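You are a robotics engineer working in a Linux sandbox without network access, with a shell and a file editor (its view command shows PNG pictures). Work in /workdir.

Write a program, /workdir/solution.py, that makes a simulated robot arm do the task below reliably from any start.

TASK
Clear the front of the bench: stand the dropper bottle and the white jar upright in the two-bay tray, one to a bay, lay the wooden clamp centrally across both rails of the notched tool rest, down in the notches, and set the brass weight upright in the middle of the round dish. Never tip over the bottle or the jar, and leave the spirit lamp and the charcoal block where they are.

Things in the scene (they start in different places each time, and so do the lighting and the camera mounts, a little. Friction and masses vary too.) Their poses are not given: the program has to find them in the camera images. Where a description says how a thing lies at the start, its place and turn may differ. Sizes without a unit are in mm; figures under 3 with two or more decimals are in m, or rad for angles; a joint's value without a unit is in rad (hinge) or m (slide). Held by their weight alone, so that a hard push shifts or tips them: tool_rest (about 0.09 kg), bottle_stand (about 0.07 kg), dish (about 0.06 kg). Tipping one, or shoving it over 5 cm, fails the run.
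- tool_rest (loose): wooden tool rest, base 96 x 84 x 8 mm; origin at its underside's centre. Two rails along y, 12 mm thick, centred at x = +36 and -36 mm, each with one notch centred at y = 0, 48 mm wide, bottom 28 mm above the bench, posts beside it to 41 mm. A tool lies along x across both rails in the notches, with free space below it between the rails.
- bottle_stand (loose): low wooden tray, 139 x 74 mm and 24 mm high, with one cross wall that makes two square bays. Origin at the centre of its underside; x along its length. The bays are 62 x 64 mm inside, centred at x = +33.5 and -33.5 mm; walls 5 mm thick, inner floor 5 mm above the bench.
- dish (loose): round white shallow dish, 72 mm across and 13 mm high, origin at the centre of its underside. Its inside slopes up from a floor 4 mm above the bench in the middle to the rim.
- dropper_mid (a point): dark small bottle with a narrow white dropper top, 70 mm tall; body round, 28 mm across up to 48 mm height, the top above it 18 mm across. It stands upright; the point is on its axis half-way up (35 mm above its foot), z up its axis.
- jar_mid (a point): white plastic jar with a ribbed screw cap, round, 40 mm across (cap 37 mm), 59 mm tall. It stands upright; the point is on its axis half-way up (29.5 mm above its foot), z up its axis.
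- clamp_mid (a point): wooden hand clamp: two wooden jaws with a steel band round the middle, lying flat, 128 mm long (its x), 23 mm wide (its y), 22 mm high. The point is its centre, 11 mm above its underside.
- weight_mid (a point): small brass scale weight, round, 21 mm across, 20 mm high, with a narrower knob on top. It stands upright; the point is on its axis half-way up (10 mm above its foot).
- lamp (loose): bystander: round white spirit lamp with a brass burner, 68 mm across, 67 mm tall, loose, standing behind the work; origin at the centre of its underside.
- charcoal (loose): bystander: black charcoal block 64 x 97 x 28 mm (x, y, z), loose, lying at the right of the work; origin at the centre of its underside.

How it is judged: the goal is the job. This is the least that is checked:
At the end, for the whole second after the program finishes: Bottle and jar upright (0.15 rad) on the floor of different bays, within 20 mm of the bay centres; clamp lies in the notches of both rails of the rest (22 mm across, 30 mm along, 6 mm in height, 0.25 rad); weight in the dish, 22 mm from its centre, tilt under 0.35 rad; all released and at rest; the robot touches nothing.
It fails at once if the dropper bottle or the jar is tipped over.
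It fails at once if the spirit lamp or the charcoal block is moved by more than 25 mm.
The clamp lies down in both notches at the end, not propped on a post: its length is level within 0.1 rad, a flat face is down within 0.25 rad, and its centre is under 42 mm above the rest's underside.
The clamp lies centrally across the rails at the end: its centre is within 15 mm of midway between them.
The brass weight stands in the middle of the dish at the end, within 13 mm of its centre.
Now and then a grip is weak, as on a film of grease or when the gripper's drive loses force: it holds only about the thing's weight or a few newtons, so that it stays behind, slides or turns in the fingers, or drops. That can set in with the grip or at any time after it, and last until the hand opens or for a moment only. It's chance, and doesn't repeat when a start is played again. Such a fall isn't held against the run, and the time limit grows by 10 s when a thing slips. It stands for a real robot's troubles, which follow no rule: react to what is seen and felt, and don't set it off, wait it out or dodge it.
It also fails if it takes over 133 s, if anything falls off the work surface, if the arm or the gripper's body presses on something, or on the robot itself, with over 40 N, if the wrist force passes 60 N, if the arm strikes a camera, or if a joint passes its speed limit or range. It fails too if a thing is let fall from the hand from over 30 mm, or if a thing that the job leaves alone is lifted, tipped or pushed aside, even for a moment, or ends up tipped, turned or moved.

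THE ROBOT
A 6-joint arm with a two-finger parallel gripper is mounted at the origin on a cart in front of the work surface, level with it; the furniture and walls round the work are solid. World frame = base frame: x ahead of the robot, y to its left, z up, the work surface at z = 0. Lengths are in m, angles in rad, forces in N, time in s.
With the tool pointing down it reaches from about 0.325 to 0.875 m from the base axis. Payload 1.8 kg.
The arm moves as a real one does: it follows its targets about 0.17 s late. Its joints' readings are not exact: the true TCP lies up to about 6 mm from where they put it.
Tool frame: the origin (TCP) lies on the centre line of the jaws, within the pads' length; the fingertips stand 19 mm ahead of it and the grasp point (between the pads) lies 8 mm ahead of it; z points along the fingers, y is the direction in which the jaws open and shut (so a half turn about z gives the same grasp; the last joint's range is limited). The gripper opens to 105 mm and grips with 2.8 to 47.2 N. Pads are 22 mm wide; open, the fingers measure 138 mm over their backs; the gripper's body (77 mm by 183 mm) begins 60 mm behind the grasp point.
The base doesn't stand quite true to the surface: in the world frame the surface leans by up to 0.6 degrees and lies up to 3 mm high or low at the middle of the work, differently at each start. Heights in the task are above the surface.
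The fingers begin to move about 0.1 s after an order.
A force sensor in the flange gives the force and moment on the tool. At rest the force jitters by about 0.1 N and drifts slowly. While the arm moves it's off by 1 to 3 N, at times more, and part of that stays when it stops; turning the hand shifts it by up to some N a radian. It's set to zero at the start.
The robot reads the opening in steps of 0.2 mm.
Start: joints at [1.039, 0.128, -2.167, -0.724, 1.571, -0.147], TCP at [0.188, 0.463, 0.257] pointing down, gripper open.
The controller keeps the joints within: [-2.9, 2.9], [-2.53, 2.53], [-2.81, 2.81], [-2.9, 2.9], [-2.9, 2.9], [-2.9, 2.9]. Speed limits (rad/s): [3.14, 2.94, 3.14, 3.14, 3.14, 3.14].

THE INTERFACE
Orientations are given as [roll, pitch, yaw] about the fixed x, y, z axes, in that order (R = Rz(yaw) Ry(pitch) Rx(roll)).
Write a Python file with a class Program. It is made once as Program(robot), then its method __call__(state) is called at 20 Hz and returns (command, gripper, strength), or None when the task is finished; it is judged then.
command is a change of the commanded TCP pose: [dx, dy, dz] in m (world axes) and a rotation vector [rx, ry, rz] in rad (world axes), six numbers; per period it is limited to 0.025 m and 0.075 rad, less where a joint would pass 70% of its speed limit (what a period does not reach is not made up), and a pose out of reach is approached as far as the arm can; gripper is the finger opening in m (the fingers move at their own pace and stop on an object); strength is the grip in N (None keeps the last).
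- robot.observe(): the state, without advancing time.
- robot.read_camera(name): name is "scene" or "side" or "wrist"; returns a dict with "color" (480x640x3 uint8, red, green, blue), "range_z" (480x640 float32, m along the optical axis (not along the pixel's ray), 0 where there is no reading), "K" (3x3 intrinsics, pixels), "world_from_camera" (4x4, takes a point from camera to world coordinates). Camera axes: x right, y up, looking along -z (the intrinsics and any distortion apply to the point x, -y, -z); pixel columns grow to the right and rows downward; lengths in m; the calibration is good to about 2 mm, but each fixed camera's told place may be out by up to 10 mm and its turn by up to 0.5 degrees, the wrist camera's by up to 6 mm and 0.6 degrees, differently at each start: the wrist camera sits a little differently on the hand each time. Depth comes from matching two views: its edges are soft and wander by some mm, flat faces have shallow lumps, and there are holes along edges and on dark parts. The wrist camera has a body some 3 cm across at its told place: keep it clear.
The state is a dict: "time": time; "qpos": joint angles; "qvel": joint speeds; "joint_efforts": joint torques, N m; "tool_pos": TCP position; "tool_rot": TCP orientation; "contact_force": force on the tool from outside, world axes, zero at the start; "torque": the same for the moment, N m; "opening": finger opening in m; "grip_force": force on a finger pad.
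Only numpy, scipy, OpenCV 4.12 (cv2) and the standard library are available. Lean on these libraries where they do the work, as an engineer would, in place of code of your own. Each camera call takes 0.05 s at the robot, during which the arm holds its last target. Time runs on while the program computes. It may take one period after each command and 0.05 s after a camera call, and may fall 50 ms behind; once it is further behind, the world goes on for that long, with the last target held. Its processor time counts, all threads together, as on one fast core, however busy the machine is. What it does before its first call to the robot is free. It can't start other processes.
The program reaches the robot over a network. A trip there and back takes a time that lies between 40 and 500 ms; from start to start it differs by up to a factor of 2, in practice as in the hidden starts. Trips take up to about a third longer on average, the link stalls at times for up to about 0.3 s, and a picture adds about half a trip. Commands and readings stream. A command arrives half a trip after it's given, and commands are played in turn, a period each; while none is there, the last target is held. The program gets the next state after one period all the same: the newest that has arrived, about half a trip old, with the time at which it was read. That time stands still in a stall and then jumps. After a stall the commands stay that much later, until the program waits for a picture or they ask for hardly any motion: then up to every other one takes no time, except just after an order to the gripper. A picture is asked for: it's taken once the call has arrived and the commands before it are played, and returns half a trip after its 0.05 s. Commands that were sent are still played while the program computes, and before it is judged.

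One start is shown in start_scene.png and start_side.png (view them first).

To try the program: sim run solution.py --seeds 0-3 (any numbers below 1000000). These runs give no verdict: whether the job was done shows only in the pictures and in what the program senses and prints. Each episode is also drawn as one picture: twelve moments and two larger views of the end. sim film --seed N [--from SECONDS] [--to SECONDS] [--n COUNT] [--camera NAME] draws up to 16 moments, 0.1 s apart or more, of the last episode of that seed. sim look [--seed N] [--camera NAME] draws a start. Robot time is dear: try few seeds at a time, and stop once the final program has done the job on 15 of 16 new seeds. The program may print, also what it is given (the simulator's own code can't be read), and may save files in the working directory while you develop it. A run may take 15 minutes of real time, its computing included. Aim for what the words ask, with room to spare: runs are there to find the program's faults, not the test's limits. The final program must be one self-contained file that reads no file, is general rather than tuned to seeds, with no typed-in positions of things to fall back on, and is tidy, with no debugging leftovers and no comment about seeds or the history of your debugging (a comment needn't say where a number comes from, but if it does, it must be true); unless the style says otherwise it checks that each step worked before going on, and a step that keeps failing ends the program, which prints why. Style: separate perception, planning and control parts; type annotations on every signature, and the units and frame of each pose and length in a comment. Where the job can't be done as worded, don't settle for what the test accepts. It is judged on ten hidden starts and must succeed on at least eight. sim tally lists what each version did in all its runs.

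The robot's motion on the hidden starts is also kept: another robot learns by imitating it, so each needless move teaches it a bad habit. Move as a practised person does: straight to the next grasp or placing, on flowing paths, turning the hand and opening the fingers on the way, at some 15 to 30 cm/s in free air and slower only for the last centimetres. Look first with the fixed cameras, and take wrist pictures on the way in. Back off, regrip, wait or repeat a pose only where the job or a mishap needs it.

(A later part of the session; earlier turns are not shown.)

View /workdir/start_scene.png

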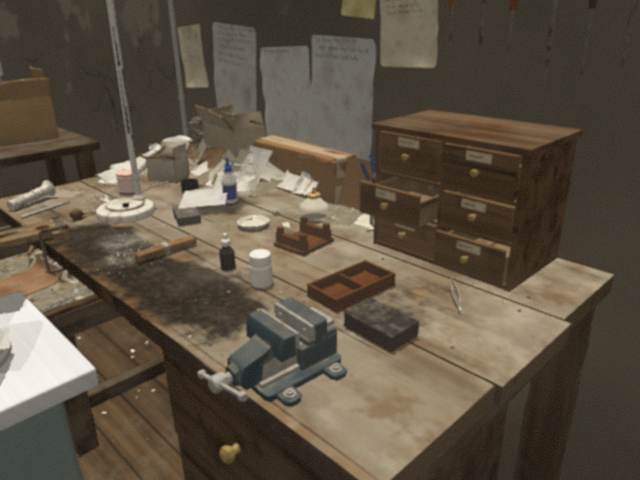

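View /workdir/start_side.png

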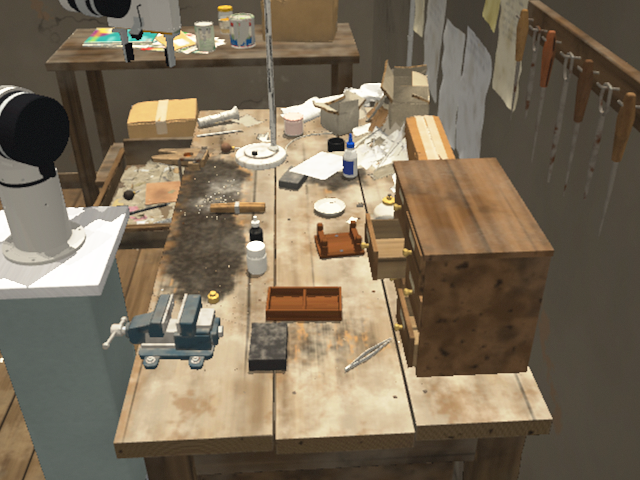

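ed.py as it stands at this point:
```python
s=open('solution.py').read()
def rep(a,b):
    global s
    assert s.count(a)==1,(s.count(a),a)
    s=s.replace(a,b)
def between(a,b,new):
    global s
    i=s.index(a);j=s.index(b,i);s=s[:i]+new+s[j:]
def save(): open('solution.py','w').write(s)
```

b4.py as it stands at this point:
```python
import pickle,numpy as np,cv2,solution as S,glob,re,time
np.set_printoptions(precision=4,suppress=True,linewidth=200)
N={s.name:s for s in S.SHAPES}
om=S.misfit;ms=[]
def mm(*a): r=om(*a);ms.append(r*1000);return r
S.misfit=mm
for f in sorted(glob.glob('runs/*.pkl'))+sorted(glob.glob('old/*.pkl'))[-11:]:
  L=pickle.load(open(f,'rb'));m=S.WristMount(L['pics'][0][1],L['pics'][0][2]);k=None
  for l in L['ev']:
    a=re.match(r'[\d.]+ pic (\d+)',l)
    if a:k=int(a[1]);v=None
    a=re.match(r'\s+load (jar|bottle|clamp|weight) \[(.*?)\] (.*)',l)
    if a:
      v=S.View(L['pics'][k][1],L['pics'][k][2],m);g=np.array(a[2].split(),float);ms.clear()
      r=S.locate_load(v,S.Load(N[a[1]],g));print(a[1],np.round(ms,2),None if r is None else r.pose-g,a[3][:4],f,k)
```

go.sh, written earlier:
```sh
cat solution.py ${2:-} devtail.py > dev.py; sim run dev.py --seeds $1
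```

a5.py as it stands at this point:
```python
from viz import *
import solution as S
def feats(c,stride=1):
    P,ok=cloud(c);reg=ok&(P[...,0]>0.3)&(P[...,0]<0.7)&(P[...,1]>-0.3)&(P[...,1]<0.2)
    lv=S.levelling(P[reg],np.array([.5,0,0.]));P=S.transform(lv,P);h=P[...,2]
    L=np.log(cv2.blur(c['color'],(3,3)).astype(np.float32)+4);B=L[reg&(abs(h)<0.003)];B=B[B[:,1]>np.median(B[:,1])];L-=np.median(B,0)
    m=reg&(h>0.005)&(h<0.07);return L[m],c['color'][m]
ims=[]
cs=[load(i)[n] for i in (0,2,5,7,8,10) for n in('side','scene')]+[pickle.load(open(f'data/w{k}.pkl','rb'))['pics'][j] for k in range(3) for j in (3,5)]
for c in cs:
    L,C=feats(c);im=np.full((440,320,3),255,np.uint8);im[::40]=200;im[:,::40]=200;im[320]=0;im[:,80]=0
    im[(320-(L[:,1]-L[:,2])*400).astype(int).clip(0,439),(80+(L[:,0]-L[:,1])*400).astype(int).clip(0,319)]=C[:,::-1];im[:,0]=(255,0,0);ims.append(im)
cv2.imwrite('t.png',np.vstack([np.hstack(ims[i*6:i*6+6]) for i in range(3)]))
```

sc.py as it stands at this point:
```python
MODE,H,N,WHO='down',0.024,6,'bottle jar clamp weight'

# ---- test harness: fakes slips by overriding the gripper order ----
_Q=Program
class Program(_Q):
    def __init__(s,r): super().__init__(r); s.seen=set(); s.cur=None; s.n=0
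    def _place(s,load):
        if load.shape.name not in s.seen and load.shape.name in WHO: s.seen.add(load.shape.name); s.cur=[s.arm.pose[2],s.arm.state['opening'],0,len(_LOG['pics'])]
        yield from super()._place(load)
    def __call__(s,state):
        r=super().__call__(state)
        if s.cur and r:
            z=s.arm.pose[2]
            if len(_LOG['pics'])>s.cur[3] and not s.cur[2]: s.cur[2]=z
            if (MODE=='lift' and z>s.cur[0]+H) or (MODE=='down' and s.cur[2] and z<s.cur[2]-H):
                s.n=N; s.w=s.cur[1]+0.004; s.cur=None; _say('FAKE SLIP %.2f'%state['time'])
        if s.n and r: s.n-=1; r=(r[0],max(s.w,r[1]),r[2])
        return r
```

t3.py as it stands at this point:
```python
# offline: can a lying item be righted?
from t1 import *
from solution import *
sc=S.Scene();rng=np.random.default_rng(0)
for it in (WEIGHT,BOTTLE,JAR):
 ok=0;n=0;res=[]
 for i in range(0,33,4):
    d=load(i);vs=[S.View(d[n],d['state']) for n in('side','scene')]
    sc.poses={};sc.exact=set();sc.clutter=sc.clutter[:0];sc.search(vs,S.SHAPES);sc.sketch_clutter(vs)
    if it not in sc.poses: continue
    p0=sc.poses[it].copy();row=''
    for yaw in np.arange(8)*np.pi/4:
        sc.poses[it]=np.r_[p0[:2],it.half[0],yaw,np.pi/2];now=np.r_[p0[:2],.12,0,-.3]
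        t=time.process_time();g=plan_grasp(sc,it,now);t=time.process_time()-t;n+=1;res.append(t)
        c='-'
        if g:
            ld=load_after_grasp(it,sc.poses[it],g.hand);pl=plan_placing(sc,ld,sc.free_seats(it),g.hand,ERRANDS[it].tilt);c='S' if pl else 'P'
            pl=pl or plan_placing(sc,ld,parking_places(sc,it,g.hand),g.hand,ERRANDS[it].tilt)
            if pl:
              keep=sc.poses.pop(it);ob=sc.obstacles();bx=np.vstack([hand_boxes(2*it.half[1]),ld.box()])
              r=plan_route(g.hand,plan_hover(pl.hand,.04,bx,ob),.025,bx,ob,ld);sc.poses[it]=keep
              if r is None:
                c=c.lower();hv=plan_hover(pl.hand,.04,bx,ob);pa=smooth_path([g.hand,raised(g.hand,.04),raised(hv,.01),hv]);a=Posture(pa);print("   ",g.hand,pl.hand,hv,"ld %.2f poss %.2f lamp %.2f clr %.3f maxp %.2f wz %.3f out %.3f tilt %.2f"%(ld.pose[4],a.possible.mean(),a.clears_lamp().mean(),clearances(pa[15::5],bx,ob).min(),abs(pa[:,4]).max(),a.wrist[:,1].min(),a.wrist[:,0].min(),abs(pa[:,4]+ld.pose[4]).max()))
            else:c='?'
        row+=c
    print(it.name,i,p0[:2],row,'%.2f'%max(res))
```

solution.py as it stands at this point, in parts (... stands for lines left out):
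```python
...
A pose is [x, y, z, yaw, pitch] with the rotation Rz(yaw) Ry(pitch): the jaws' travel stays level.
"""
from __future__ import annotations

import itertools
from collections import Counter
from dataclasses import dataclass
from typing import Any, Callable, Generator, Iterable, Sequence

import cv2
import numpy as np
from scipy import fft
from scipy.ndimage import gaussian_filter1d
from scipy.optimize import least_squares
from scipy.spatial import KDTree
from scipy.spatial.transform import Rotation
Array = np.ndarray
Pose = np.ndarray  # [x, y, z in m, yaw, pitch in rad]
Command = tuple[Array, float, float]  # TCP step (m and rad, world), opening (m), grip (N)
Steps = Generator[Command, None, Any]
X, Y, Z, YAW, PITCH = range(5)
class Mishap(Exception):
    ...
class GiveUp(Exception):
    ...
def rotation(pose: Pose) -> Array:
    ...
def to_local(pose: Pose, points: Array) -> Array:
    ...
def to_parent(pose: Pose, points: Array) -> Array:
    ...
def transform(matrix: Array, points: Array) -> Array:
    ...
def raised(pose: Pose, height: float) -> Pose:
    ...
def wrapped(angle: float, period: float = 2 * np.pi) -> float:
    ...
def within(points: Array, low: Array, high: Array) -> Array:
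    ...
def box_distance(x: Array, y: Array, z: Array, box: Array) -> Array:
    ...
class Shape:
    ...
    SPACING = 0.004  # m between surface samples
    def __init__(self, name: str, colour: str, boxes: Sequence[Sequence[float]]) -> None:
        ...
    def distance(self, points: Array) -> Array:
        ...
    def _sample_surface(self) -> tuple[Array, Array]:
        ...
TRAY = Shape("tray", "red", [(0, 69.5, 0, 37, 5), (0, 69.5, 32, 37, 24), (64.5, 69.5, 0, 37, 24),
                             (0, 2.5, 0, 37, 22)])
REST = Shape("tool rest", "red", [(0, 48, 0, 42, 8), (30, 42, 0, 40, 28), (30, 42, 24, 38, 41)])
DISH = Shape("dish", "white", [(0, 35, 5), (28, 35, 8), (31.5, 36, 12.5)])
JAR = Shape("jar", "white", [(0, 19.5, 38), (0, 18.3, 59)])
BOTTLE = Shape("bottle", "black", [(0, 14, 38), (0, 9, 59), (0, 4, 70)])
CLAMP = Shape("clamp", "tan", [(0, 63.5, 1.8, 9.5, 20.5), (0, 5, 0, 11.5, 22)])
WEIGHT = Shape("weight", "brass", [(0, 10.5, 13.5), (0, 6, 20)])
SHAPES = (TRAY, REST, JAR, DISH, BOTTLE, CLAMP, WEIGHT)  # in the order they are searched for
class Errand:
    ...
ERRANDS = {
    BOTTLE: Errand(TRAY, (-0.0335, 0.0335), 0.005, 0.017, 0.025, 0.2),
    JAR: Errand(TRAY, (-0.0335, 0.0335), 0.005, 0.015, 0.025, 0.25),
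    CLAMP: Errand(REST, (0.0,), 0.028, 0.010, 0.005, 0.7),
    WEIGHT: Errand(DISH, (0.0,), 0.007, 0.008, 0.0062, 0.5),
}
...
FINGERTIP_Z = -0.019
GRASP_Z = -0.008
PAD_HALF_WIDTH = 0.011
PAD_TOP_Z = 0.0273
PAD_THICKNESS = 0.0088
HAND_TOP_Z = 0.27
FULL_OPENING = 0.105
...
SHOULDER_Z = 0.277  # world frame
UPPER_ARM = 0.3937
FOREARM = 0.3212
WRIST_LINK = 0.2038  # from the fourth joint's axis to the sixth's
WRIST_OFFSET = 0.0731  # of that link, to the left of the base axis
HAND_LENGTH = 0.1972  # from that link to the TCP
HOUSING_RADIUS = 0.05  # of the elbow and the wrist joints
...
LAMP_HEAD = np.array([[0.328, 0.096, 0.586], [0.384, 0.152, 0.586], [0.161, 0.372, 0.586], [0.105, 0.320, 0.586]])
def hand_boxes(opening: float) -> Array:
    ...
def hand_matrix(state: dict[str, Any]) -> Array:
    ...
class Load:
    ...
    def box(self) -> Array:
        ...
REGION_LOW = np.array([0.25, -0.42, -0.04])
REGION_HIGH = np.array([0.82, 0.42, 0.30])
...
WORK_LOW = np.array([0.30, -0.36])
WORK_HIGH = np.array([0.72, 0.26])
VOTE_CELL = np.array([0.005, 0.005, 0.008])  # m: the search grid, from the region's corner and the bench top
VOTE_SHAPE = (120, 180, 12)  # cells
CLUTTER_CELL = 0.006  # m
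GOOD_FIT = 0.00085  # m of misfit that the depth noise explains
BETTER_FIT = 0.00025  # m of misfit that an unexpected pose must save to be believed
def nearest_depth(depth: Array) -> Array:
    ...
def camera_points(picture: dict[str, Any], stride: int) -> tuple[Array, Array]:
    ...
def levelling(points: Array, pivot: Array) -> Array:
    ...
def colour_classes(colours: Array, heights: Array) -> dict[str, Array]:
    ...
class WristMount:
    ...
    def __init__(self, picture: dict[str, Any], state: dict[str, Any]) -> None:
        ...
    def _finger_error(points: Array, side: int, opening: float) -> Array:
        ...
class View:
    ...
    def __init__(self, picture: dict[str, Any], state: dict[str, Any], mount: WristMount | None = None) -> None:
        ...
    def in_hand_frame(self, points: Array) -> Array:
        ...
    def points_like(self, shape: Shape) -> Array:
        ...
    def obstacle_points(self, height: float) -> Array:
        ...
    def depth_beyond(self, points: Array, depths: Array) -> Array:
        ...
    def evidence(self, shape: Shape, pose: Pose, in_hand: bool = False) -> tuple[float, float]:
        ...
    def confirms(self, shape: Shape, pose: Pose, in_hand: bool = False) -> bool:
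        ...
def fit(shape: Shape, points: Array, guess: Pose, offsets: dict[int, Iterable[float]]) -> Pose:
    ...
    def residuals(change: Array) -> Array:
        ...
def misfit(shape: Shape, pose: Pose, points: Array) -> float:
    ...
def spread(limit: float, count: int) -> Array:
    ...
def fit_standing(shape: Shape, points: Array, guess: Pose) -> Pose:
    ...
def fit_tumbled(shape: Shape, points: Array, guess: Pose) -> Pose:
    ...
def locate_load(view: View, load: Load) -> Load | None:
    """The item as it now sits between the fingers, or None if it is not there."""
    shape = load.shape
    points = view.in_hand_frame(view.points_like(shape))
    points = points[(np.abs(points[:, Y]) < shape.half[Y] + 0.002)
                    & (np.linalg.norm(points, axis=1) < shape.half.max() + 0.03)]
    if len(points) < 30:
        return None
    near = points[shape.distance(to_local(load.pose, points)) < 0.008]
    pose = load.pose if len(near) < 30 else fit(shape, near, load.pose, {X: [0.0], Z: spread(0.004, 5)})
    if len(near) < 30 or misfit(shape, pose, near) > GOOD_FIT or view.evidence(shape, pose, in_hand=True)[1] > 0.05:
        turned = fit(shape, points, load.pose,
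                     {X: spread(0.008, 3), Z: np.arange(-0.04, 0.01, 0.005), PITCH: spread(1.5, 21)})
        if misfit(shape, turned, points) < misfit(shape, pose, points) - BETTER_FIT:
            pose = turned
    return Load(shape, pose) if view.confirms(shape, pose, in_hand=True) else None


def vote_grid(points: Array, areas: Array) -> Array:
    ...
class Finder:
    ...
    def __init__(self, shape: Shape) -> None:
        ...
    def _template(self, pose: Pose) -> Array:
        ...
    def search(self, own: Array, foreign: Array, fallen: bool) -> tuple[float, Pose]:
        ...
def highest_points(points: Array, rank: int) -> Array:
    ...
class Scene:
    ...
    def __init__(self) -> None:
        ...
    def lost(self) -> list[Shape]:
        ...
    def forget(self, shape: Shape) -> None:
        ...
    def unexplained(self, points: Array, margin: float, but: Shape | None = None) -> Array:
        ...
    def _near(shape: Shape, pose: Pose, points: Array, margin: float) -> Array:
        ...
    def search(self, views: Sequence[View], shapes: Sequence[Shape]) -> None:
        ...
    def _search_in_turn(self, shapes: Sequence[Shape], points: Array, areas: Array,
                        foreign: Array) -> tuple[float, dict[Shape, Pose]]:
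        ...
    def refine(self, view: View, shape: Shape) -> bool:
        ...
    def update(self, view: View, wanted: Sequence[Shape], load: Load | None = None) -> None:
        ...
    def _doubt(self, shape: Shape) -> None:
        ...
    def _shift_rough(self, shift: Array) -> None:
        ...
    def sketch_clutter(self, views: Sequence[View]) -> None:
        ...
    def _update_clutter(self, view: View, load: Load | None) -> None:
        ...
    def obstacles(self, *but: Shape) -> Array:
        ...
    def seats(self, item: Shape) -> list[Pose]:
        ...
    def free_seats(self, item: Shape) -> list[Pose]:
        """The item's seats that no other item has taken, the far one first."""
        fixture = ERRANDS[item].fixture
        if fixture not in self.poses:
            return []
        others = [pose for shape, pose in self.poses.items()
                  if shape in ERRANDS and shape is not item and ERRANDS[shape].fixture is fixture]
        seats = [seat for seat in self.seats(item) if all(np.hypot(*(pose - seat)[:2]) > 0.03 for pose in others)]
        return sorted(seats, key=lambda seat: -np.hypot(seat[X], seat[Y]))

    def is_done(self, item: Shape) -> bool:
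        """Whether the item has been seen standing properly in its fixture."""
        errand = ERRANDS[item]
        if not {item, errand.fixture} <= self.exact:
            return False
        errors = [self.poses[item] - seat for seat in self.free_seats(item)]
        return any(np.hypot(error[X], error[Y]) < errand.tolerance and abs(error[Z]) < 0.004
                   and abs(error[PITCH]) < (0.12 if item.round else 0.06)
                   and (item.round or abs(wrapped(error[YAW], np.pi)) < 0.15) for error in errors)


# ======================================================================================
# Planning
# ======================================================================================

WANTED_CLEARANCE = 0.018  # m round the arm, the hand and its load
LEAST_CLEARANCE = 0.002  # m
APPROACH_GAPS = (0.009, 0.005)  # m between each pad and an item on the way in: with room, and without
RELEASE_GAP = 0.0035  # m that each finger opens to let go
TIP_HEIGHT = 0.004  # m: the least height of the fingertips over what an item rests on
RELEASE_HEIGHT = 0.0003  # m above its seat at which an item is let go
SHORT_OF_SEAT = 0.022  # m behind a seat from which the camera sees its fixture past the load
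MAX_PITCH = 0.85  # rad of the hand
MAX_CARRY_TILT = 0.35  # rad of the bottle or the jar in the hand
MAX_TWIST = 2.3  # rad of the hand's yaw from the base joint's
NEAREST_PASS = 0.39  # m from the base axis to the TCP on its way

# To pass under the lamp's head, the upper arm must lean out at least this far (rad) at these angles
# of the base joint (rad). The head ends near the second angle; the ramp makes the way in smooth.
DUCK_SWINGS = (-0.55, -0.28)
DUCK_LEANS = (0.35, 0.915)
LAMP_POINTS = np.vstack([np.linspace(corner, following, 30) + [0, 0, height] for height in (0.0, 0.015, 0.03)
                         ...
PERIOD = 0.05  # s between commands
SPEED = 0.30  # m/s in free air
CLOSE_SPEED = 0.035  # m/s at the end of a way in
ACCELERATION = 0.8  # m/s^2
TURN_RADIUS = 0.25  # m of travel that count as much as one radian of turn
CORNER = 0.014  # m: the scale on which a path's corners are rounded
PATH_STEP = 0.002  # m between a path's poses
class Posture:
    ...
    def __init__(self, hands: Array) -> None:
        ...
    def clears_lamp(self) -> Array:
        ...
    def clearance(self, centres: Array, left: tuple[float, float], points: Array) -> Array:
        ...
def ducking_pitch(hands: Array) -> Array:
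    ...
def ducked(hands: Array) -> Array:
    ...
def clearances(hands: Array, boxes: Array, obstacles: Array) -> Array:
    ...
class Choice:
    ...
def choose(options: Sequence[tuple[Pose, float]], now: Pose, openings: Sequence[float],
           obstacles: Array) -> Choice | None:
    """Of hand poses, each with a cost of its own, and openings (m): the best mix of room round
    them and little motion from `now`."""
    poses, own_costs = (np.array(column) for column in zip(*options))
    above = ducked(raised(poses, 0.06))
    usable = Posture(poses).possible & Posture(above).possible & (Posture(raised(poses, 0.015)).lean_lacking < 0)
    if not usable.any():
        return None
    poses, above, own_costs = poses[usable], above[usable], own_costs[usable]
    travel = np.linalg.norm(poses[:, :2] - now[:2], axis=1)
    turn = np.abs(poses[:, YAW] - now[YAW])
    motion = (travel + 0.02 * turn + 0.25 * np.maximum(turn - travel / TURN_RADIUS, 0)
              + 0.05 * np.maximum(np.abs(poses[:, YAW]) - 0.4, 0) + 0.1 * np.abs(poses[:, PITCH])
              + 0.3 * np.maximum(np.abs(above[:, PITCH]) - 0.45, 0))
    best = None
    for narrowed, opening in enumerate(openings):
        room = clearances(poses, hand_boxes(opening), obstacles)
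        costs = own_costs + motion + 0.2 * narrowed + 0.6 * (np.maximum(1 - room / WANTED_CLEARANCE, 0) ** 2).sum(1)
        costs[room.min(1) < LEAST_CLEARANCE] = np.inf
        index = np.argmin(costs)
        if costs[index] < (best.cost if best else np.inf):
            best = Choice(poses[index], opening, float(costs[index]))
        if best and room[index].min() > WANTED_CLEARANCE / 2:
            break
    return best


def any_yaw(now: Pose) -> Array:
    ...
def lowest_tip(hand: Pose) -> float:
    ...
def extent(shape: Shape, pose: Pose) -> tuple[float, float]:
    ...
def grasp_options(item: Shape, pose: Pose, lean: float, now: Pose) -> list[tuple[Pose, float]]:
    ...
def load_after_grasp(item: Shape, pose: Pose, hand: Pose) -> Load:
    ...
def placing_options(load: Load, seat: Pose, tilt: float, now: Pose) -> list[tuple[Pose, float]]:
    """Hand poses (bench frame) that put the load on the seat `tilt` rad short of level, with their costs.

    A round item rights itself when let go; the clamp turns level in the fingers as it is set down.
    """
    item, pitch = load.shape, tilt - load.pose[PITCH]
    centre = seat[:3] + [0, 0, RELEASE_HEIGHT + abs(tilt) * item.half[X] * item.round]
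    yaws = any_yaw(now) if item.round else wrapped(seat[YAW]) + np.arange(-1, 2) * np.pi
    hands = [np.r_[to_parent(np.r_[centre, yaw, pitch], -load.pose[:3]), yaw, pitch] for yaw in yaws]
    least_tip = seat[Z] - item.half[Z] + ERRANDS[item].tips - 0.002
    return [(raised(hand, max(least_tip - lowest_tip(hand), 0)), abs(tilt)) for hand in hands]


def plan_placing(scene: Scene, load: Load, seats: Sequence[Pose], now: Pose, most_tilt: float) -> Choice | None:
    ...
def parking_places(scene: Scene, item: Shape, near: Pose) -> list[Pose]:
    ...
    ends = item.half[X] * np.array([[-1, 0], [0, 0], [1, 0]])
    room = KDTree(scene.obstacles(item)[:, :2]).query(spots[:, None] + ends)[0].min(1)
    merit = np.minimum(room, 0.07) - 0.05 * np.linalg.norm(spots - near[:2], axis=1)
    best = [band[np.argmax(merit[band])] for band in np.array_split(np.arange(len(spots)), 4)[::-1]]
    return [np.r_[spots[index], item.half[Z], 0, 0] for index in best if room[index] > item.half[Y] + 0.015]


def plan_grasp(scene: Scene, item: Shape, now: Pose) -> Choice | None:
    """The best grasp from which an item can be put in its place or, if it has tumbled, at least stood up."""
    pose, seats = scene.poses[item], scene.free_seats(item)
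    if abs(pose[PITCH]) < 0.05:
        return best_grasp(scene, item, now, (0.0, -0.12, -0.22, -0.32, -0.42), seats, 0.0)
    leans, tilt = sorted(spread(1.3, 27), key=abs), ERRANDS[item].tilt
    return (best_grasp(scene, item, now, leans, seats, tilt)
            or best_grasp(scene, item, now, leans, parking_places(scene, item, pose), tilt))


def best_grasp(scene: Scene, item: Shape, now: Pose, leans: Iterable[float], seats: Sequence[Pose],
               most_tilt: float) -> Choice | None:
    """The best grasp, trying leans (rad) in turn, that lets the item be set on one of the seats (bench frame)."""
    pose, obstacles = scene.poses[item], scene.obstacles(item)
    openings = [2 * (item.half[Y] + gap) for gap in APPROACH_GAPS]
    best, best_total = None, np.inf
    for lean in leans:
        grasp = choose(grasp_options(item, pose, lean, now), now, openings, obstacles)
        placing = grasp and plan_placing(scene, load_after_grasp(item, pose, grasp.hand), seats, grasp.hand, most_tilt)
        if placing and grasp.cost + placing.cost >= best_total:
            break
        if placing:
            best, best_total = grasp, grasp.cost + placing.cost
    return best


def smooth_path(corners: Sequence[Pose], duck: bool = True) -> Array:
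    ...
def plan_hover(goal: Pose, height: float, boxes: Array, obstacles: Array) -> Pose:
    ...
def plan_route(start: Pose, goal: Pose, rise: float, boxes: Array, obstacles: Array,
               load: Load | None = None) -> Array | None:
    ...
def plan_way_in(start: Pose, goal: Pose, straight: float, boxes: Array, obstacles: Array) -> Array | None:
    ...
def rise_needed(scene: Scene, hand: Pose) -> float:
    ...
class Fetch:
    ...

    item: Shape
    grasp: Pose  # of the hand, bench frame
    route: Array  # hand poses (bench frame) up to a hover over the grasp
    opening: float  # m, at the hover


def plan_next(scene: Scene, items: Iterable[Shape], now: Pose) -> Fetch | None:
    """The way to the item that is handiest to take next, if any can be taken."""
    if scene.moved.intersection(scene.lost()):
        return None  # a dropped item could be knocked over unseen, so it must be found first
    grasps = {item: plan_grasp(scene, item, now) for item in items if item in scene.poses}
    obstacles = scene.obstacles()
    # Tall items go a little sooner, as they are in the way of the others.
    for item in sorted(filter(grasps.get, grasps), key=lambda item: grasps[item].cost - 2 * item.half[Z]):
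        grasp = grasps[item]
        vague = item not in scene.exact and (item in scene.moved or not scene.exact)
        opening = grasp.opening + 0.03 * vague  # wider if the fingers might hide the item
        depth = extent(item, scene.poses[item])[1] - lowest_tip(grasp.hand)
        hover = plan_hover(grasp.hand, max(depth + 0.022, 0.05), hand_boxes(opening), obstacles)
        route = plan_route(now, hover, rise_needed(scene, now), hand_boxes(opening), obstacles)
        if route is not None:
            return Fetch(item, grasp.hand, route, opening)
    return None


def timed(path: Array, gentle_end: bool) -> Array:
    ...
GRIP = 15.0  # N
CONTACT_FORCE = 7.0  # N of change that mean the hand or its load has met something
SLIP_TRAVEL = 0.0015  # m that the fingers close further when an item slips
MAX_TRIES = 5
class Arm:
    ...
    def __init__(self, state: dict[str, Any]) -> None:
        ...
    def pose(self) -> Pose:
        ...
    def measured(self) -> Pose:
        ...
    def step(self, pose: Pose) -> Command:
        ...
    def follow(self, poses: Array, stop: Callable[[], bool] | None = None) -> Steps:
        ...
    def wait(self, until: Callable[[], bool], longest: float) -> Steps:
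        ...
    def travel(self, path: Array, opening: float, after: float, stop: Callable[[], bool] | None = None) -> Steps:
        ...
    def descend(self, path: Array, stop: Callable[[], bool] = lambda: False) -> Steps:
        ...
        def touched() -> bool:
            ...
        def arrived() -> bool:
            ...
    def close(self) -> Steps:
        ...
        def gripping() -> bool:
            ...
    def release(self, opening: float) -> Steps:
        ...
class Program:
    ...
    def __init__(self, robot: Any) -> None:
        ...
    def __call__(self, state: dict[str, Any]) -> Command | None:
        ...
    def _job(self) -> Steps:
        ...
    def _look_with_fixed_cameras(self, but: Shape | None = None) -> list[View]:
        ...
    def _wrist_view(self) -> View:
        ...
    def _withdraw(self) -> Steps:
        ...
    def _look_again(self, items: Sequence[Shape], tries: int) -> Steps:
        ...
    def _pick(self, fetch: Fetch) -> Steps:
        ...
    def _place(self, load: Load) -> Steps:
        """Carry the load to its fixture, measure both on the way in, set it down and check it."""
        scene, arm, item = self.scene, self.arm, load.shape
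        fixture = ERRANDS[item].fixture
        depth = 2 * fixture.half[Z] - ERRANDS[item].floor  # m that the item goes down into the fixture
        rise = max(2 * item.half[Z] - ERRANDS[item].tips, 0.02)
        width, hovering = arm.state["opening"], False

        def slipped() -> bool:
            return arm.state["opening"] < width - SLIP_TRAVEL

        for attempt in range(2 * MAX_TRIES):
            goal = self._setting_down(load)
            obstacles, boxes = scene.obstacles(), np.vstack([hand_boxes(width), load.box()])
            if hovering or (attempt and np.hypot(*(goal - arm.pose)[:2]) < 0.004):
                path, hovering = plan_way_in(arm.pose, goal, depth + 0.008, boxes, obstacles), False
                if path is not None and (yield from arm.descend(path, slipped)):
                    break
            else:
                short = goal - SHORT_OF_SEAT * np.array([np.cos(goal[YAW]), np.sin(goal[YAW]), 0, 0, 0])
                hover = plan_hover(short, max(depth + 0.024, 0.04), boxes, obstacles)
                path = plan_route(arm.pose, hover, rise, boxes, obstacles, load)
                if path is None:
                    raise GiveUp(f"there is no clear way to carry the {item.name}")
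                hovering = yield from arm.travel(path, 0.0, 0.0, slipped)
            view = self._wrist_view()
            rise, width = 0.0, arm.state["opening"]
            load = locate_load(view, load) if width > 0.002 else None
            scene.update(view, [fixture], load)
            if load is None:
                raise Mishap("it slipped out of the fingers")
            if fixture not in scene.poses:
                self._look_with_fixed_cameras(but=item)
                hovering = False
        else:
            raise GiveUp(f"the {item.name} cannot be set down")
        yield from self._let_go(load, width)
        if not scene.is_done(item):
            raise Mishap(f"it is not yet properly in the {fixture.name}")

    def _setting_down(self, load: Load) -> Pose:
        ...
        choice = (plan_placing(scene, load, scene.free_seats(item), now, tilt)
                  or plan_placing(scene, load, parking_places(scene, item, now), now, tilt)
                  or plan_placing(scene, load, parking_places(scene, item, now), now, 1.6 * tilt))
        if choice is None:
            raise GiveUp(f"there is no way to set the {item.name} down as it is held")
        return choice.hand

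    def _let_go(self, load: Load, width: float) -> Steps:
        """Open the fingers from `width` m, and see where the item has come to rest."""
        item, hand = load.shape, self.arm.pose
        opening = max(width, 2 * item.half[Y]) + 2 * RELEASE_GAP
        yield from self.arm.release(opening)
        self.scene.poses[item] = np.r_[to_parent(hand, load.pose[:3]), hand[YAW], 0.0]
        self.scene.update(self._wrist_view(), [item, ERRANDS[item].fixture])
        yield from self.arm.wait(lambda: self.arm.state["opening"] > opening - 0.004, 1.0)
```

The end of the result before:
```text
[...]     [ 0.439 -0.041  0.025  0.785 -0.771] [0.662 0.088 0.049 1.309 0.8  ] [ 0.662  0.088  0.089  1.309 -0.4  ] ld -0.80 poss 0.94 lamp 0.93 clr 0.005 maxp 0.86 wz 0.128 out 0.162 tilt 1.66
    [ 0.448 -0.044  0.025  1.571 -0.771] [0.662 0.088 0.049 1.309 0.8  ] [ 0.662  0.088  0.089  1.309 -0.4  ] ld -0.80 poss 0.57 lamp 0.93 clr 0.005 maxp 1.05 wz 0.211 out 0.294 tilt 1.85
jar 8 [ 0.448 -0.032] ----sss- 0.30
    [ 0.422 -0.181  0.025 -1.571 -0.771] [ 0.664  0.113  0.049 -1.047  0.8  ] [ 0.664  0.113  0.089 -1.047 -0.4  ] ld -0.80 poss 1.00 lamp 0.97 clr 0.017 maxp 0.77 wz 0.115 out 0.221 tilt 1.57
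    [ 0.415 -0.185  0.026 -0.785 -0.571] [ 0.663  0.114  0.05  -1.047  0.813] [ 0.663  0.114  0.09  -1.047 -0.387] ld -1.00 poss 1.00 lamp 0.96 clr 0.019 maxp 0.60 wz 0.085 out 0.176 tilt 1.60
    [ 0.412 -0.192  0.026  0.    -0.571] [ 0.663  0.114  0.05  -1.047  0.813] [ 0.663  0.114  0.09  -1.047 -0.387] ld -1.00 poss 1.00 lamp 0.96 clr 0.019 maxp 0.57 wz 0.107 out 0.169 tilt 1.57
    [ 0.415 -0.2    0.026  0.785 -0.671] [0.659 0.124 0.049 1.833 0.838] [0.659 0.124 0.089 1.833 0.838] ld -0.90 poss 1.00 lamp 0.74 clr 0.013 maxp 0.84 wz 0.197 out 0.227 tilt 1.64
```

```bash
cd /workdir; export OMP_NUM_THREADS=1 OPENBLAS_NUM_THREADS=1; cat > p19.py <<'E'
from ed import *
rep('''    usable = Posture(poses).possible & Posture(above).possible & (Posture(raised(poses, 0.015)).lean_lacking < 0)
''','''    # A hand that leans away from the base has to get there through the upright, also under the lamp.
    passed = raised(poses, 0.015) * np.where(poses[:, PITCH, None] > 0, [1, 1, 1, 1, 0], 1)
    usable = (Posture(poses).possible & Posture(above).possible & (Posture(passed).lean_lacking < 0)
              & (Posture(raised(poses, 0.015)).lean_lacking < 0))
''')
rep('''    if len(near) < 30 or misfit(shape, pose, near) > GOOD_FIT or view.evidence(shape, pose, in_hand=True)[1] > 0.05:
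''','''    if (len(near) < 30 or view.evidence(shape, pose, in_hand=True)[1] > 0.05
            or (shape is WEIGHT and misfit(shape, pose, near) > GOOD_FIT)):  # its outline is much the same any way up
''')
save()
E
python3 p19.py;python3 b4.py | sort | grep -E "15439298";python3 t3.py | cut -c1-200
```

```text
bottle [] [-0.001   0.      0.0001  0.      0.    ] (arr old/r15439298.pkl 4
clamp [] [-0.0019  0.     -0.001   0.      0.    ] (arr old/r15439298.pkl 10
jar [] [-0.001   0.      0.0007  0.      0.    ] (arr old/r15439298.pkl 13
weight [0.51] [-0.0014  0.      0.0007  0.      0.    ] (arr old/r15439298.pkl 7
    [ 0.418 -0.022  0.026  0.785 -0.671] [ 0.48  -0.135  0.025  1.571  0.829] [ 0.48  -0.135  0.065  1.571  0.829] ld -0.90 poss 1.00 lamp 0.93 clr 0.036 maxp 0.83 wz 0.140 out 0.141 tilt 1.57
    [ 0.422 -0.025  0.025  1.571 -0.771] [ 0.48  -0.135  0.025  1.571  0.8  ] [ 0.48  -0.135  0.065  1.571  0.8  ] ld -0.80 poss 1.00 lamp 0.93 clr 0.036 maxp 0.80 wz 0.174 out 0.242 tilt 1.57
weight 0 [ 0.422 -0.017] ---PPpp- 0.16
weight 4 [0.483 0.048] ---PPP-- 0.16
    [ 0.38  -0.23   0.025 -2.356  0.271] [ 0.63  -0.032  0.033 -1.309 -0.8  ] [ 0.63  -0.032  0.073 -1.309 -0.8  ] ld 1.30 poss 0.65 lamp 0.75 clr -0.019 maxp 1.54 wz 0.168 out 0.225 tilt 1.57
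weight 8 [ 0.383 -0.227] SSSP-sS- 0.16
    [ 0.397 -0.147  0.025 -1.571  0.271] [ 0.63  -0.022  0.033 -1.309 -0.8  ] [ 0.63  -0.022  0.073 -1.309 -0.8  ] ld 1.30 poss 1.00 lamp 0.94 clr 0.016 maxp 0.80 wz 0.171 out 0.235 tilt 1.57
weight 12 [ 0.397 -0.142] -SSPP-sS 0.16
    [ 0.409 -0.161  0.026 -2.356  0.371] [ 0.629  0.02   0.032 -1.309 -0.843] [ 0.629  0.02   0.072 -1.309 -0.843] ld 1.20 poss 0.48 lamp 0.69 clr -0.003 maxp 1.50 wz 0.177 out 0.206 tilt 1.57
    [ 0.412 -0.162  0.025 -1.571  0.271] [ 0.63   0.018  0.033 -1.309 -0.8  ] [ 0.63   0.018  0.073 -1.309 -0.8  ] ld 1.30 poss 1.00 lamp 0.94 clr 0.023 maxp 0.80 wz 0.185 out 0.255 tilt 1.57
weight 16 [ 0.412 -0.157] SSSPPssS 0.16
weight 20 [ 0.458 -0.077] ---PPPP- 0.19
weight 24 [ 0.443 -0.062] ---PPPP- 0.19
    [ 0.402 -0.123  0.025 -2.356  0.771] [ 0.58   0.105  0.032 -1.047 -0.8  ] [ 0.58   0.105  0.072 -1.047 -0.8  ] ld 0.80 poss 0.57 lamp 0.60 clr -0.008 maxp 1.53 wz 0.162 out 0.165 tilt 1.57
    [ 0.407 -0.124  0.026 -1.571  0.671] [ 0.577  0.103  0.032 -0.785 -0.829] [ 0.577  0.103  0.072 -0.785 -0.829] ld 0.90 poss 1.00 lamp 0.93 clr -0.010 maxp 0.83 wz 0.109 out 0.230 tilt 1.57
weight 28 [ 0.407 -0.117] --SPPssS 0.19
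    [ 0.423 -0.137  0.026 -2.356  0.571] [ 0.589 -0.054  0.032 -1.309 -0.786] [ 0.589 -0.054  0.072 -1.309 -0.786] ld 1.00 poss 0.63 lamp 0.68 clr 0.011 maxp 1.48 wz 0.163 out 0.197 tilt 1.57
weight 32 [ 0.427 -0.132] --SPPsSS 0.19
    [ 0.385 -0.16   0.025 -2.356  0.771] [ 0.595  0.132  0.051 -1.047 -0.8  ] [ 0.595  0.132  0.091 -1.047 -0.8  ] ld 0.80 poss 0.49 lamp 0.61 clr 0.011 maxp 1.56 wz 0.188 out 0.177 tilt 1.57
bottle 0 [ 0.393 -0.152] --SP-s-- 0.25
    [ 0.458 -0.106  0.025  1.571  0.771] [ 0.641 -0.088  0.051  0.524 -0.8  ] [ 0.641 -0.088  0.091  0.524 -0.8  ] ld 0.80 poss 1.00 lamp 0.95 clr 0.005 maxp 0.80 wz 0.125 out 0.250 tilt 1.57
    [ 0.45  -0.125  0.025 -2.356  0.771] [ 0.648 -0.071  0.051 -1.309 -0.8  ] [ 0.648 -0.071  0.091 -1.309 -0.8  ] ld 0.80 poss 0.64 lamp 0.71 clr 0.009 maxp 1.44 wz 0.158 out 0.207 tilt 1.57
    [ 0.458 -0.129  0.025 -1.571  0.771] [ 0.648 -0.071  0.051 -1.309 -0.8  ] [ 0.648 -0.071  0.091 -1.309 -0.8  ] ld 0.80 poss 1.00 lamp 0.90 clr -0.003 maxp 0.80 wz 0.174 out 0.310 tilt 1.57
bottle 4 [ 0.458 -0.117] --sPPssS 0.25
    [ 0.425  0.05   0.025 -0.785 -0.771] [ 0.582 -0.146  0.046 -1.833  0.8  ] [ 0.582 -0.146  0.126 -1.833  0.8  ] ld -0.80 poss 1.00 lamp 0.88 clr -0.001 maxp 0.82 wz 0.073 out 0.171 tilt 1.62
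    [ 0.423  0.043  0.026  0.    -0.571] [ 0.582 -0.145  0.05  -1.833  0.8  ] [ 0.582 -0.145  0.13  -1.833  0.8  ] ld -1.00 poss 1.00 lamp 0.92 clr -0.004 maxp 0.80 wz 0.082 out 0.139 tilt 1.61
bottle 8 [0.432 0.043] ---pp--- 0.25
bottle 12 [ 0.438 -0.007] ---PPPP- 0.25
bottle 16 [ 0.427 -0.232] SSSP-P-S 0.26
bottle 20 [0.448 0.028] -----P-- 0.26
    [ 0.455  0.105  0.025 -0.785 -0.771] [ 0.555 -0.146  0.046 -1.571  0.8  ] [ 0.555 -0.146  0.086 -1.571  0.8  ] ld -0.80 poss 1.00 lamp 0.91 clr -0.006 maxp 0.80 wz 0.088 out 0.217 tilt 1.57
    [ 0.453  0.097  0.026  0.    -0.571] [ 0.555 -0.145  0.05  -1.571  0.8  ] [ 0.555 -0.145  0.09  -1.571  0.8  ] ld -1.00 poss 1.00 lamp 0.92 clr -0.010 maxp 0.80 wz 0.082 out 0.181 tilt 1.57
bottle 24 [0.463 0.097] ---pp--- 0.26
bottle 28 [0.468 0.053] ---SS--- 0.26
    [ 0.412 -0.066  0.025  1.571  0.771] [ 0.673  0.019  0.051  0.785 -0.8  ] [ 0.673  0.019  0.091  0.785 -0.8  ] ld 0.80 poss 1.00 lamp 0.96 clr 0.005 maxp 0.80 wz 0.136 out 0.206 tilt 1.57
    [ 0.405 -0.085  0.025 -2.356  0.771] [ 0.678  0.039  0.051 -1.309 -0.8  ] [ 0.678  0.039  0.091 -1.309 -0.8  ] ld 0.80 poss 0.49 lamp 0.65 clr -0.005 maxp 1.45 wz 0.158 out 0.146 tilt 1.57
    [ 0.412 -0.087  0.026 -1.571  0.571] [ 0.676  0.036  0.055 -1.047 -0.8  ] [ 0.676  0.036  0.095 -1.047 -0.8  ] ld 1.00 poss 1.00 lamp 0.92 clr 0.007 maxp 0.80 wz 0.159 out 0.242 tilt 1.57
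bottle 32 [ 0.412 -0.077] --sP-ssS 0.26
jar 0 [ 0.427 -0.237] SS---P-S 0.37
jar 4 [0.417 0.112] ---PPP-- 0.37
jar 8 [ 0.448 -0.032] ----PPP- 0.37
    [ 0.422 -0.203  0.026 -1.571  0.571] [ 0.657  0.121  0.05  -0.785 -0.812] [ 0.657  0.121  0.09  -0.785 -0.812] ld 1.00 poss 1.00 lamp 0.96 clr 0.013 maxp 0.81 wz 0.130 out 0.272 tilt 1.57
jar 12 [ 0.422 -0.192] S-SPPPsS 0.37
jar 16 [0.422 0.018] ---P-PP- 0.37
jar 20 [0.432 0.083] ---P---- 0.37
jar 24 [0.458 0.018] ----PP-- 0.37
jar 28 [ 0.468 -0.077] ---SSSS- 0.37
jar 32 [ 0.357 -0.227] SSSP---- 0.37
```

```bash
cd /workdir; export OMP_NUM_THREADS=1 OPENBLAS_NUM_THREADS=1; cat > p20.py <<'E'
from ed import *
rep('''def plan_next(''','''def ways_to_set_down(scene: Scene, load: Load, now: Pose) -> Iterator[Pose]:
    """Hand poses (bench frame) for letting go of the load, best first: in its fixture or else, as it
    has turned too far in the fingers, on the bench, to be gripped anew."""
    tilt = ERRANDS[load.shape].tilt
    if choice := plan_placing(scene, load, scene.free_seats(load.shape), now, tilt):
        yield choice.hand
    for most_tilt, place in itertools.product((tilt, 1.6 * tilt), parking_places(scene, load.shape, now)):
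        if choice := plan_placing(scene, load, [place], now, most_tilt):
            yield choice.hand


@dataclass(frozen=True)
class Carry:
    """The next leg of a load's way."""

    path: Array  # hand poses, bench frame
    lands: bool  # whether it ends with the load set down, rather than at a hover


def plan_carry(scene: Scene, load: Load, now: Pose, rise: float, hovering: bool) -> Carry | None:
    """The way down if the hand is `hovering`, otherwise to a hover, after a lift of `rise` m."""
    errand = ERRANDS[load.shape]
    depth = 2 * errand.fixture.half[Z] - errand.floor  # m that the item goes down into the fixture
    obstacles, boxes = scene.obstacles(), np.vstack([hand_boxes(2 * load.shape.half[Y]), load.box()])
    for goal in ways_to_set_down(scene, load, now):
        lands = hovering or (not rise and np.hypot(*(goal - now)[:2]) < 0.004)
        if lands:
            path = plan_way_in(now, goal, depth + 0.008, boxes, obstacles)
        else:
            short = goal - SHORT_OF_SEAT * np.array([np.cos(goal[YAW]), np.sin(goal[YAW]), 0, 0, 0])
            hover = plan_hover(short, max(depth + 0.024, 0.04), boxes, obstacles)
            path = plan_route(now, hover, rise, boxes, obstacles, load)
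        if path is not None:
            return Carry(path, lands)
    return None


def plan_next(''')
between('''        fixture = ERRANDS[item].fixture
        depth = 2 * fixture.half[Z]''','''    def _let_go''','''        fixture = ERRANDS[item].fixture
        rise = max(2 * item.half[Z] - ERRANDS[item].tips, 0.02)  # m
        width, hovering = arm.state["opening"], False

        def slipped() -> bool:
            return arm.state["opening"] < width - SLIP_TRAVEL

        for _ in range(2 * MAX_TRIES):
            carry = plan_carry(scene, load, arm.pose, rise, hovering)
            if carry is None:
                raise GiveUp(f"there is no clear way to set the {item.name} down as it is held")
            if carry.lands and (yield from arm.descend(carry.path, slipped)):
                break
            hovering = not carry.lands and (yield from arm.travel(carry.path, 0.0, 0.0, slipped))
            view = self._wrist_view()
            rise, width = 0.0, arm.state["opening"]
            load = locate_load(view, load) if width > 0.002 else None
            scene.update(view, [fixture], load)
            if load is None:
                raise Mishap("it slipped out of the fingers")
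            if fixture not in scene.poses:
                self._look_with_fixed_cameras(but=item)
                hovering = False
        else:
            raise GiveUp(f"the {item.name} cannot be set down")
        yield from self._let_go(load, width)
        if not scene.is_done(item):
            raise Mishap(f"it is not yet properly in the {fixture.name}")

''')
rep("Generator, Iterable, Sequence","Generator, Iterable, Iterator, Sequence")
save()
E
python3 p20.py; python3 -c "import solution"; sed "s/'bottle jar clamp weight'/'weight'/" sc.py > sd.py; bash go.sh 14 sd.py
```

```text
seed 14: ran (34.98 s, 1.27 s of it while the program computed)
  peaks (forces smoothed over 0.04 s; joint_speed as a share of its limit): {'wrist_N': 5.06, 'joint_speed': 0.59}
  printed:
    14.4 s, moving the weight: it is not yet properly in the dish.
    28.2 s, finding what to do with 1 left: there is no room for the hand.
    30.3 s, finding what to do with 1 left: there is no room for the hand.
    31.7 s, finding what to do with 1 left: there is no room for the hand.
    33.0 s, finding what to do with 1 left: there is no room for the hand.
    33.5 s, finding what to do with 1 left: there is no room for the hand.
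    Stopping, the job is not done: finding what to do with 1 left failed 5 times, last because there is no room for the hand.
    /workdir/runs/r16671687.pkl
    bottle [ 0.5  0.9 -0.1]; jar [0.9 0.4 1.2]; clamp [ 0.1  0.8 -1.4]; weight [ 5.4 -0.3  1.1]; 
seed 14 drawn, picture: /workdir/pics/film_85_14.png
1 run
```

```bash
cd /workdir; export OMP_NUM_THREADS=1 OPENBLAS_NUM_THREADS=1; grep -n -B1 "refine weight" runs/r16671687.txt | cut -c1-150 | tail -24
```

View /workdir/pics/film_85_14.png

```text
5-   refine clamp True [ 0.4788 -0.0294  0.0107  2.9129  0.    ] d= [-3.7 -1.9 -0.3] ev 0.80 0.01
6:   refine weight True [ 0.3895 -0.1856  0.0098  0.      0.    ] d= [ 2.  -3.1 -0.2] ev 0.67 0.00
--
15-9.88 pic 6 [ 0.3878 -0.1858  0.0753  0.1388 -0.22  ] bench -0.0022 open 0.0390 grip 0.0 [-0.7  0.9 -0.8]
16:   refine weight True [ 0.3896 -0.1853  0.0097  0.      0.    ] d= [ 0.   0.2 -0.1] ev 0.81 0.00
--
22-   refine dish True [ 0.6589 -0.0642  0.0063  0.      0.    ] d= [8.1 0.5 0. ] ev 0.56 0.00
23:   refine weight True [ 0.6707 -0.0672  0.0181 -0.8621  1.7372] d= [19.9 -2.5  0.8] ev 0.83 0.00
--
44-28.22 pic 15 [ 0.5978  0.0838  0.16    0.     -0.6419] bench -0.0045 open 0.1049 grip 0.0 [0.8 1.2 0.1]
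45:   refine weight True [ 0.6623 -0.066   0.0174  5.5913  1.2535] d= [-8.4  1.2 -0.7] ev 0.81 0.08
--
47-30.26 pic 16 [ 0.51   -0.19    0.1587  0.     -0.047 ] bench -0.0032 open 0.1049 grip 0.0 [-0.4  0.6 -0.6]
48:   refine weight True [ 0.6636 -0.0671  0.0172  5.3145  1.4375] d= [ 1.3 -1.1 -0.2] ev 0.86 0.00
--
50-31.70 pic 17 [ 0.51   -0.05    0.16    0.     -0.5699] bench -0.0032 open 0.1049 grip 0.0 [0.8 0.9 0. ]
51:   refine weight True [ 0.663  -0.0665  0.0164  5.4185  1.533 ] d= [-0.6  0.7 -0.8] ev 0.76 0.00
--
53-32.98 pic 18 [ 0.51    0.09    0.1607  0.     -0.6077] bench -0.0039 open 0.1049 grip 0.0 [ 0.8  1.  -0.7]
54:   refine weight True [ 0.6605 -0.0637  0.0179  1.8608  1.0317] d= [-2.5  2.7  1.5] ev 0.79 0.00
--
56-33.48 pic 19 [ 0.51    0.09    0.1601  0.     -0.6077] bench -0.0039 open 0.1049 grip 0.0 [ 0.3  0.5 -0.3]
57:   refine weight True [ 0.6643 -0.0645  0.0181 -0.0528  1.1494] d= [ 3.8 -0.8  0.1] ev 0.67 0.15
```

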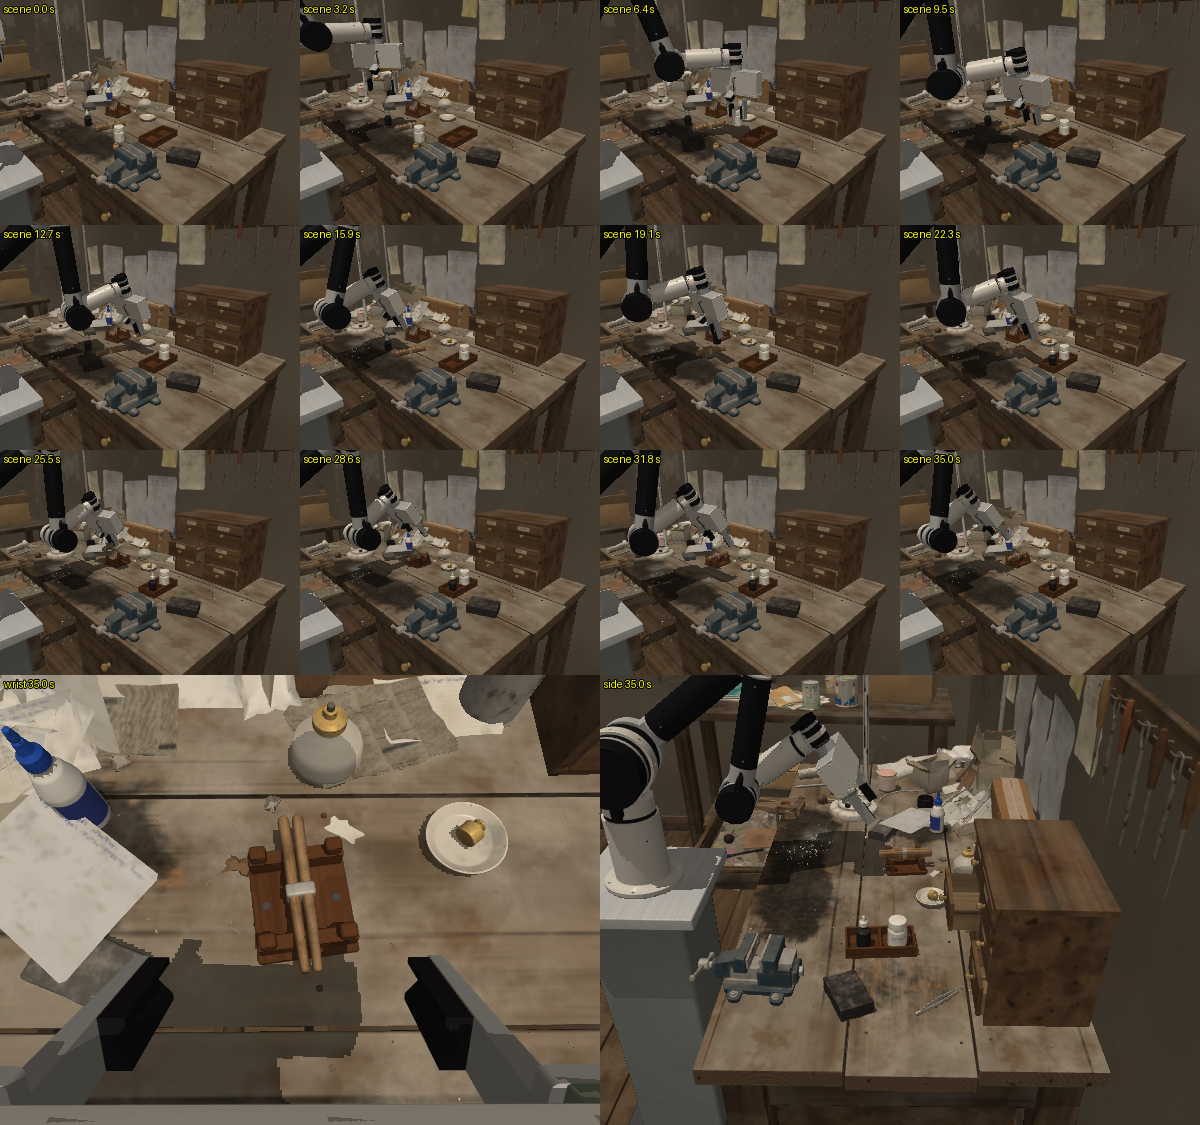

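```bash
cd /workdir; export OMP_NUM_THREADS=1 OPENBLAS_NUM_THREADS=1; cat > p21.py <<'E'
from ed import *
rep('''    item, pitch = load.shape, tilt - load.pose[PITCH]
''','''    item, pitch = load.shape, seat[PITCH] + tilt - load.pose[PITCH]
''')
rep('''    yaws = any_yaw(now) if item.round else wrapped(seat[YAW]) + np.arange(-1, 2) * np.pi
''','''    if seat[PITCH]:
        yaws, least_tip = [seat[YAW]], TIP_HEIGHT
    else:
        yaws = any_yaw(now) if item.round else wrapped(seat[YAW]) + np.arange(-1, 2) * np.pi
        least_tip = seat[Z] - item.half[Z] + ERRANDS[item].tips - 0.002
''')
rep('''    least_tip = seat[Z] - item.half[Z] + ERRANDS[item].tips - 0.002
    return''','''    return''')
between('''def plan_grasp(''','''def best_grasp''','''def lying_places(scene: Scene, item: Shape, near: Pose) -> list[Pose]:
    """Where to lay a fallen round item (bench frame) so that it can be righted: clear of the lamp,
    with its top away from the base."""
    places = [place for place in parking_places(scene, item, near) if Posture(place).lean_lacking < -0.1]
    return [np.r_[place[:2], item.half[X], 0, np.pi / 2] for place in places if item.round]


def plan_grasp(scene: Scene, item: Shape, now: Pose) -> Choice | None:
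    """The best grasp from which an item can be put in its place. One that has tumbled may instead be
    stood up elsewhere or, failing that, be moved as it lies."""
    pose, seats = scene.poses[item], scene.free_seats(item)
    if abs(pose[PITCH]) < 0.05:
        return best_grasp(scene, item, now, LEANS, seats, 0.0)
    leans, tilt = sorted(spread(1.3, 27), key=abs), ERRANDS[item].tilt
    return (best_grasp(scene, item, now, leans, seats, tilt)
            or best_grasp(scene, item, now, leans, parking_places(scene, item, pose), tilt)
            or best_grasp(scene, item, now, np.arange(8) * -0.11 - np.pi / 2, lying_places(scene, item, pose), 0.0))


''')
rep('''MAX_PITCH = 0.85''','''LEANS = (0.0, -0.12, -0.22, -0.32, -0.42)  # rad of pitch that are tried for a grasp, towards the base
MAX_PITCH = 0.85''')
rep('''    for most_tilt, place in itertools.product((tilt, 1.6 * tilt), parking_places(scene, load.shape, now)):
        if choice''','''    standing, lying = parking_places(scene, load.shape, now), lying_places(scene, load.shape, now)
    for most_tilt, place in [*itertools.product((tilt, 1.6 * tilt), standing), *itertools.product([0.4], lying)]:
        if choice''')
rep('''np.r_[to_parent(hand, load.pose[:3]), hand[YAW], 0.0]
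''','''np.r_[to_parent(hand, load.pose[:3]), hand[YAW], 0.0]
''')
save()
E
python3 p21.py; python3 - <<'E'
s=open('t3.py').read()
a=s.index("            ld=load_after");b=s.index("        row+=c")
s=s[:a]+'''            ld=load_after_grasp(it,sc.poses[it],g.hand);keep=sc.poses.pop(it);ca=plan_carry(sc,ld,g.hand,.025,False)
            if ca is None:c='x'
            else:
                e=ca.path[-1];c='L' if abs(e[4]+ld.pose[4])>1.2 else 'S' if min(np.hypot(*(q-e)[:2]) for q in sc.seats(it))<.05 else 'P'
            sc.poses[it]=keep
'''+s[b:]
s=s.replace("    p0=sc.poses[it].copy();row=''","""    for o in ERRANDS:
        if o is not it and o in sc.poses: sc.poses[o]=sc.free_seats(o)[0]
    p0=sc.poses[it].copy();row=''""")
open('t3.py','w').write(s)
E
python3 t3.py
```

```text
weight 0 [ 0.422 -0.017] LLLPPPPL 0.16
weight 4 [0.483 0.048] LL-PPP-L 0.16
weight 8 [ 0.383 -0.227] SL-P-S-L 0.16
weight 12 [ 0.397 -0.142] SSSPPPPS 0.16
weight 16 [ 0.412 -0.157] SSSPPPPS 0.16
weight 20 [ 0.458 -0.077] LLLPPPPL 0.16
weight 24 [ 0.443 -0.062] LLLPPPPL 0.16
weight 28 [ 0.407 -0.117] PPSPPPPS 0.16
weight 32 [ 0.427 -0.132] PPSPPSSS 0.16
bottle 0 [ 0.393 -0.152] LLSP-PSS 0.15
bottle 4 [ 0.458 -0.117] LLPPPPPS 0.15
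bottle 8 [0.432 0.043] LL-PPP-L 0.15
bottle 12 [ 0.438 -0.007] LLLPPPPL 0.15
bottle 16 [ 0.427 -0.232] SSSP-PLS 0.22
bottle 20 [0.448 0.028] LL-PPP-L 0.22
bottle 24 [0.463 0.097] LL-PPP-L 0.22
bottle 28 [0.468 0.053] LL-SSS-L 0.22
bottle 32 [ 0.412 -0.077] LLPP-xPS 0.22
jar 0 [ 0.427 -0.237] SSSP-PLS 0.33
jar 4 [0.417 0.112] LL-PPP-L 0.33
jar 8 [ 0.448 -0.032] LLLPPPPL 0.33
jar 12 [ 0.422 -0.192] SLSPPPSS 0.33
jar 16 [0.422 0.018] LL-PPPPL 0.33
jar 20 [0.432 0.083] LL-PPP-L 0.33
jar 24 [0.458 0.018] LL-PPP-L 0.33
jar 28 [ 0.468 -0.077] LLLSSSSL 0.33
jar 32 [ 0.357 -0.227] SSSP-LLL 0.33
```

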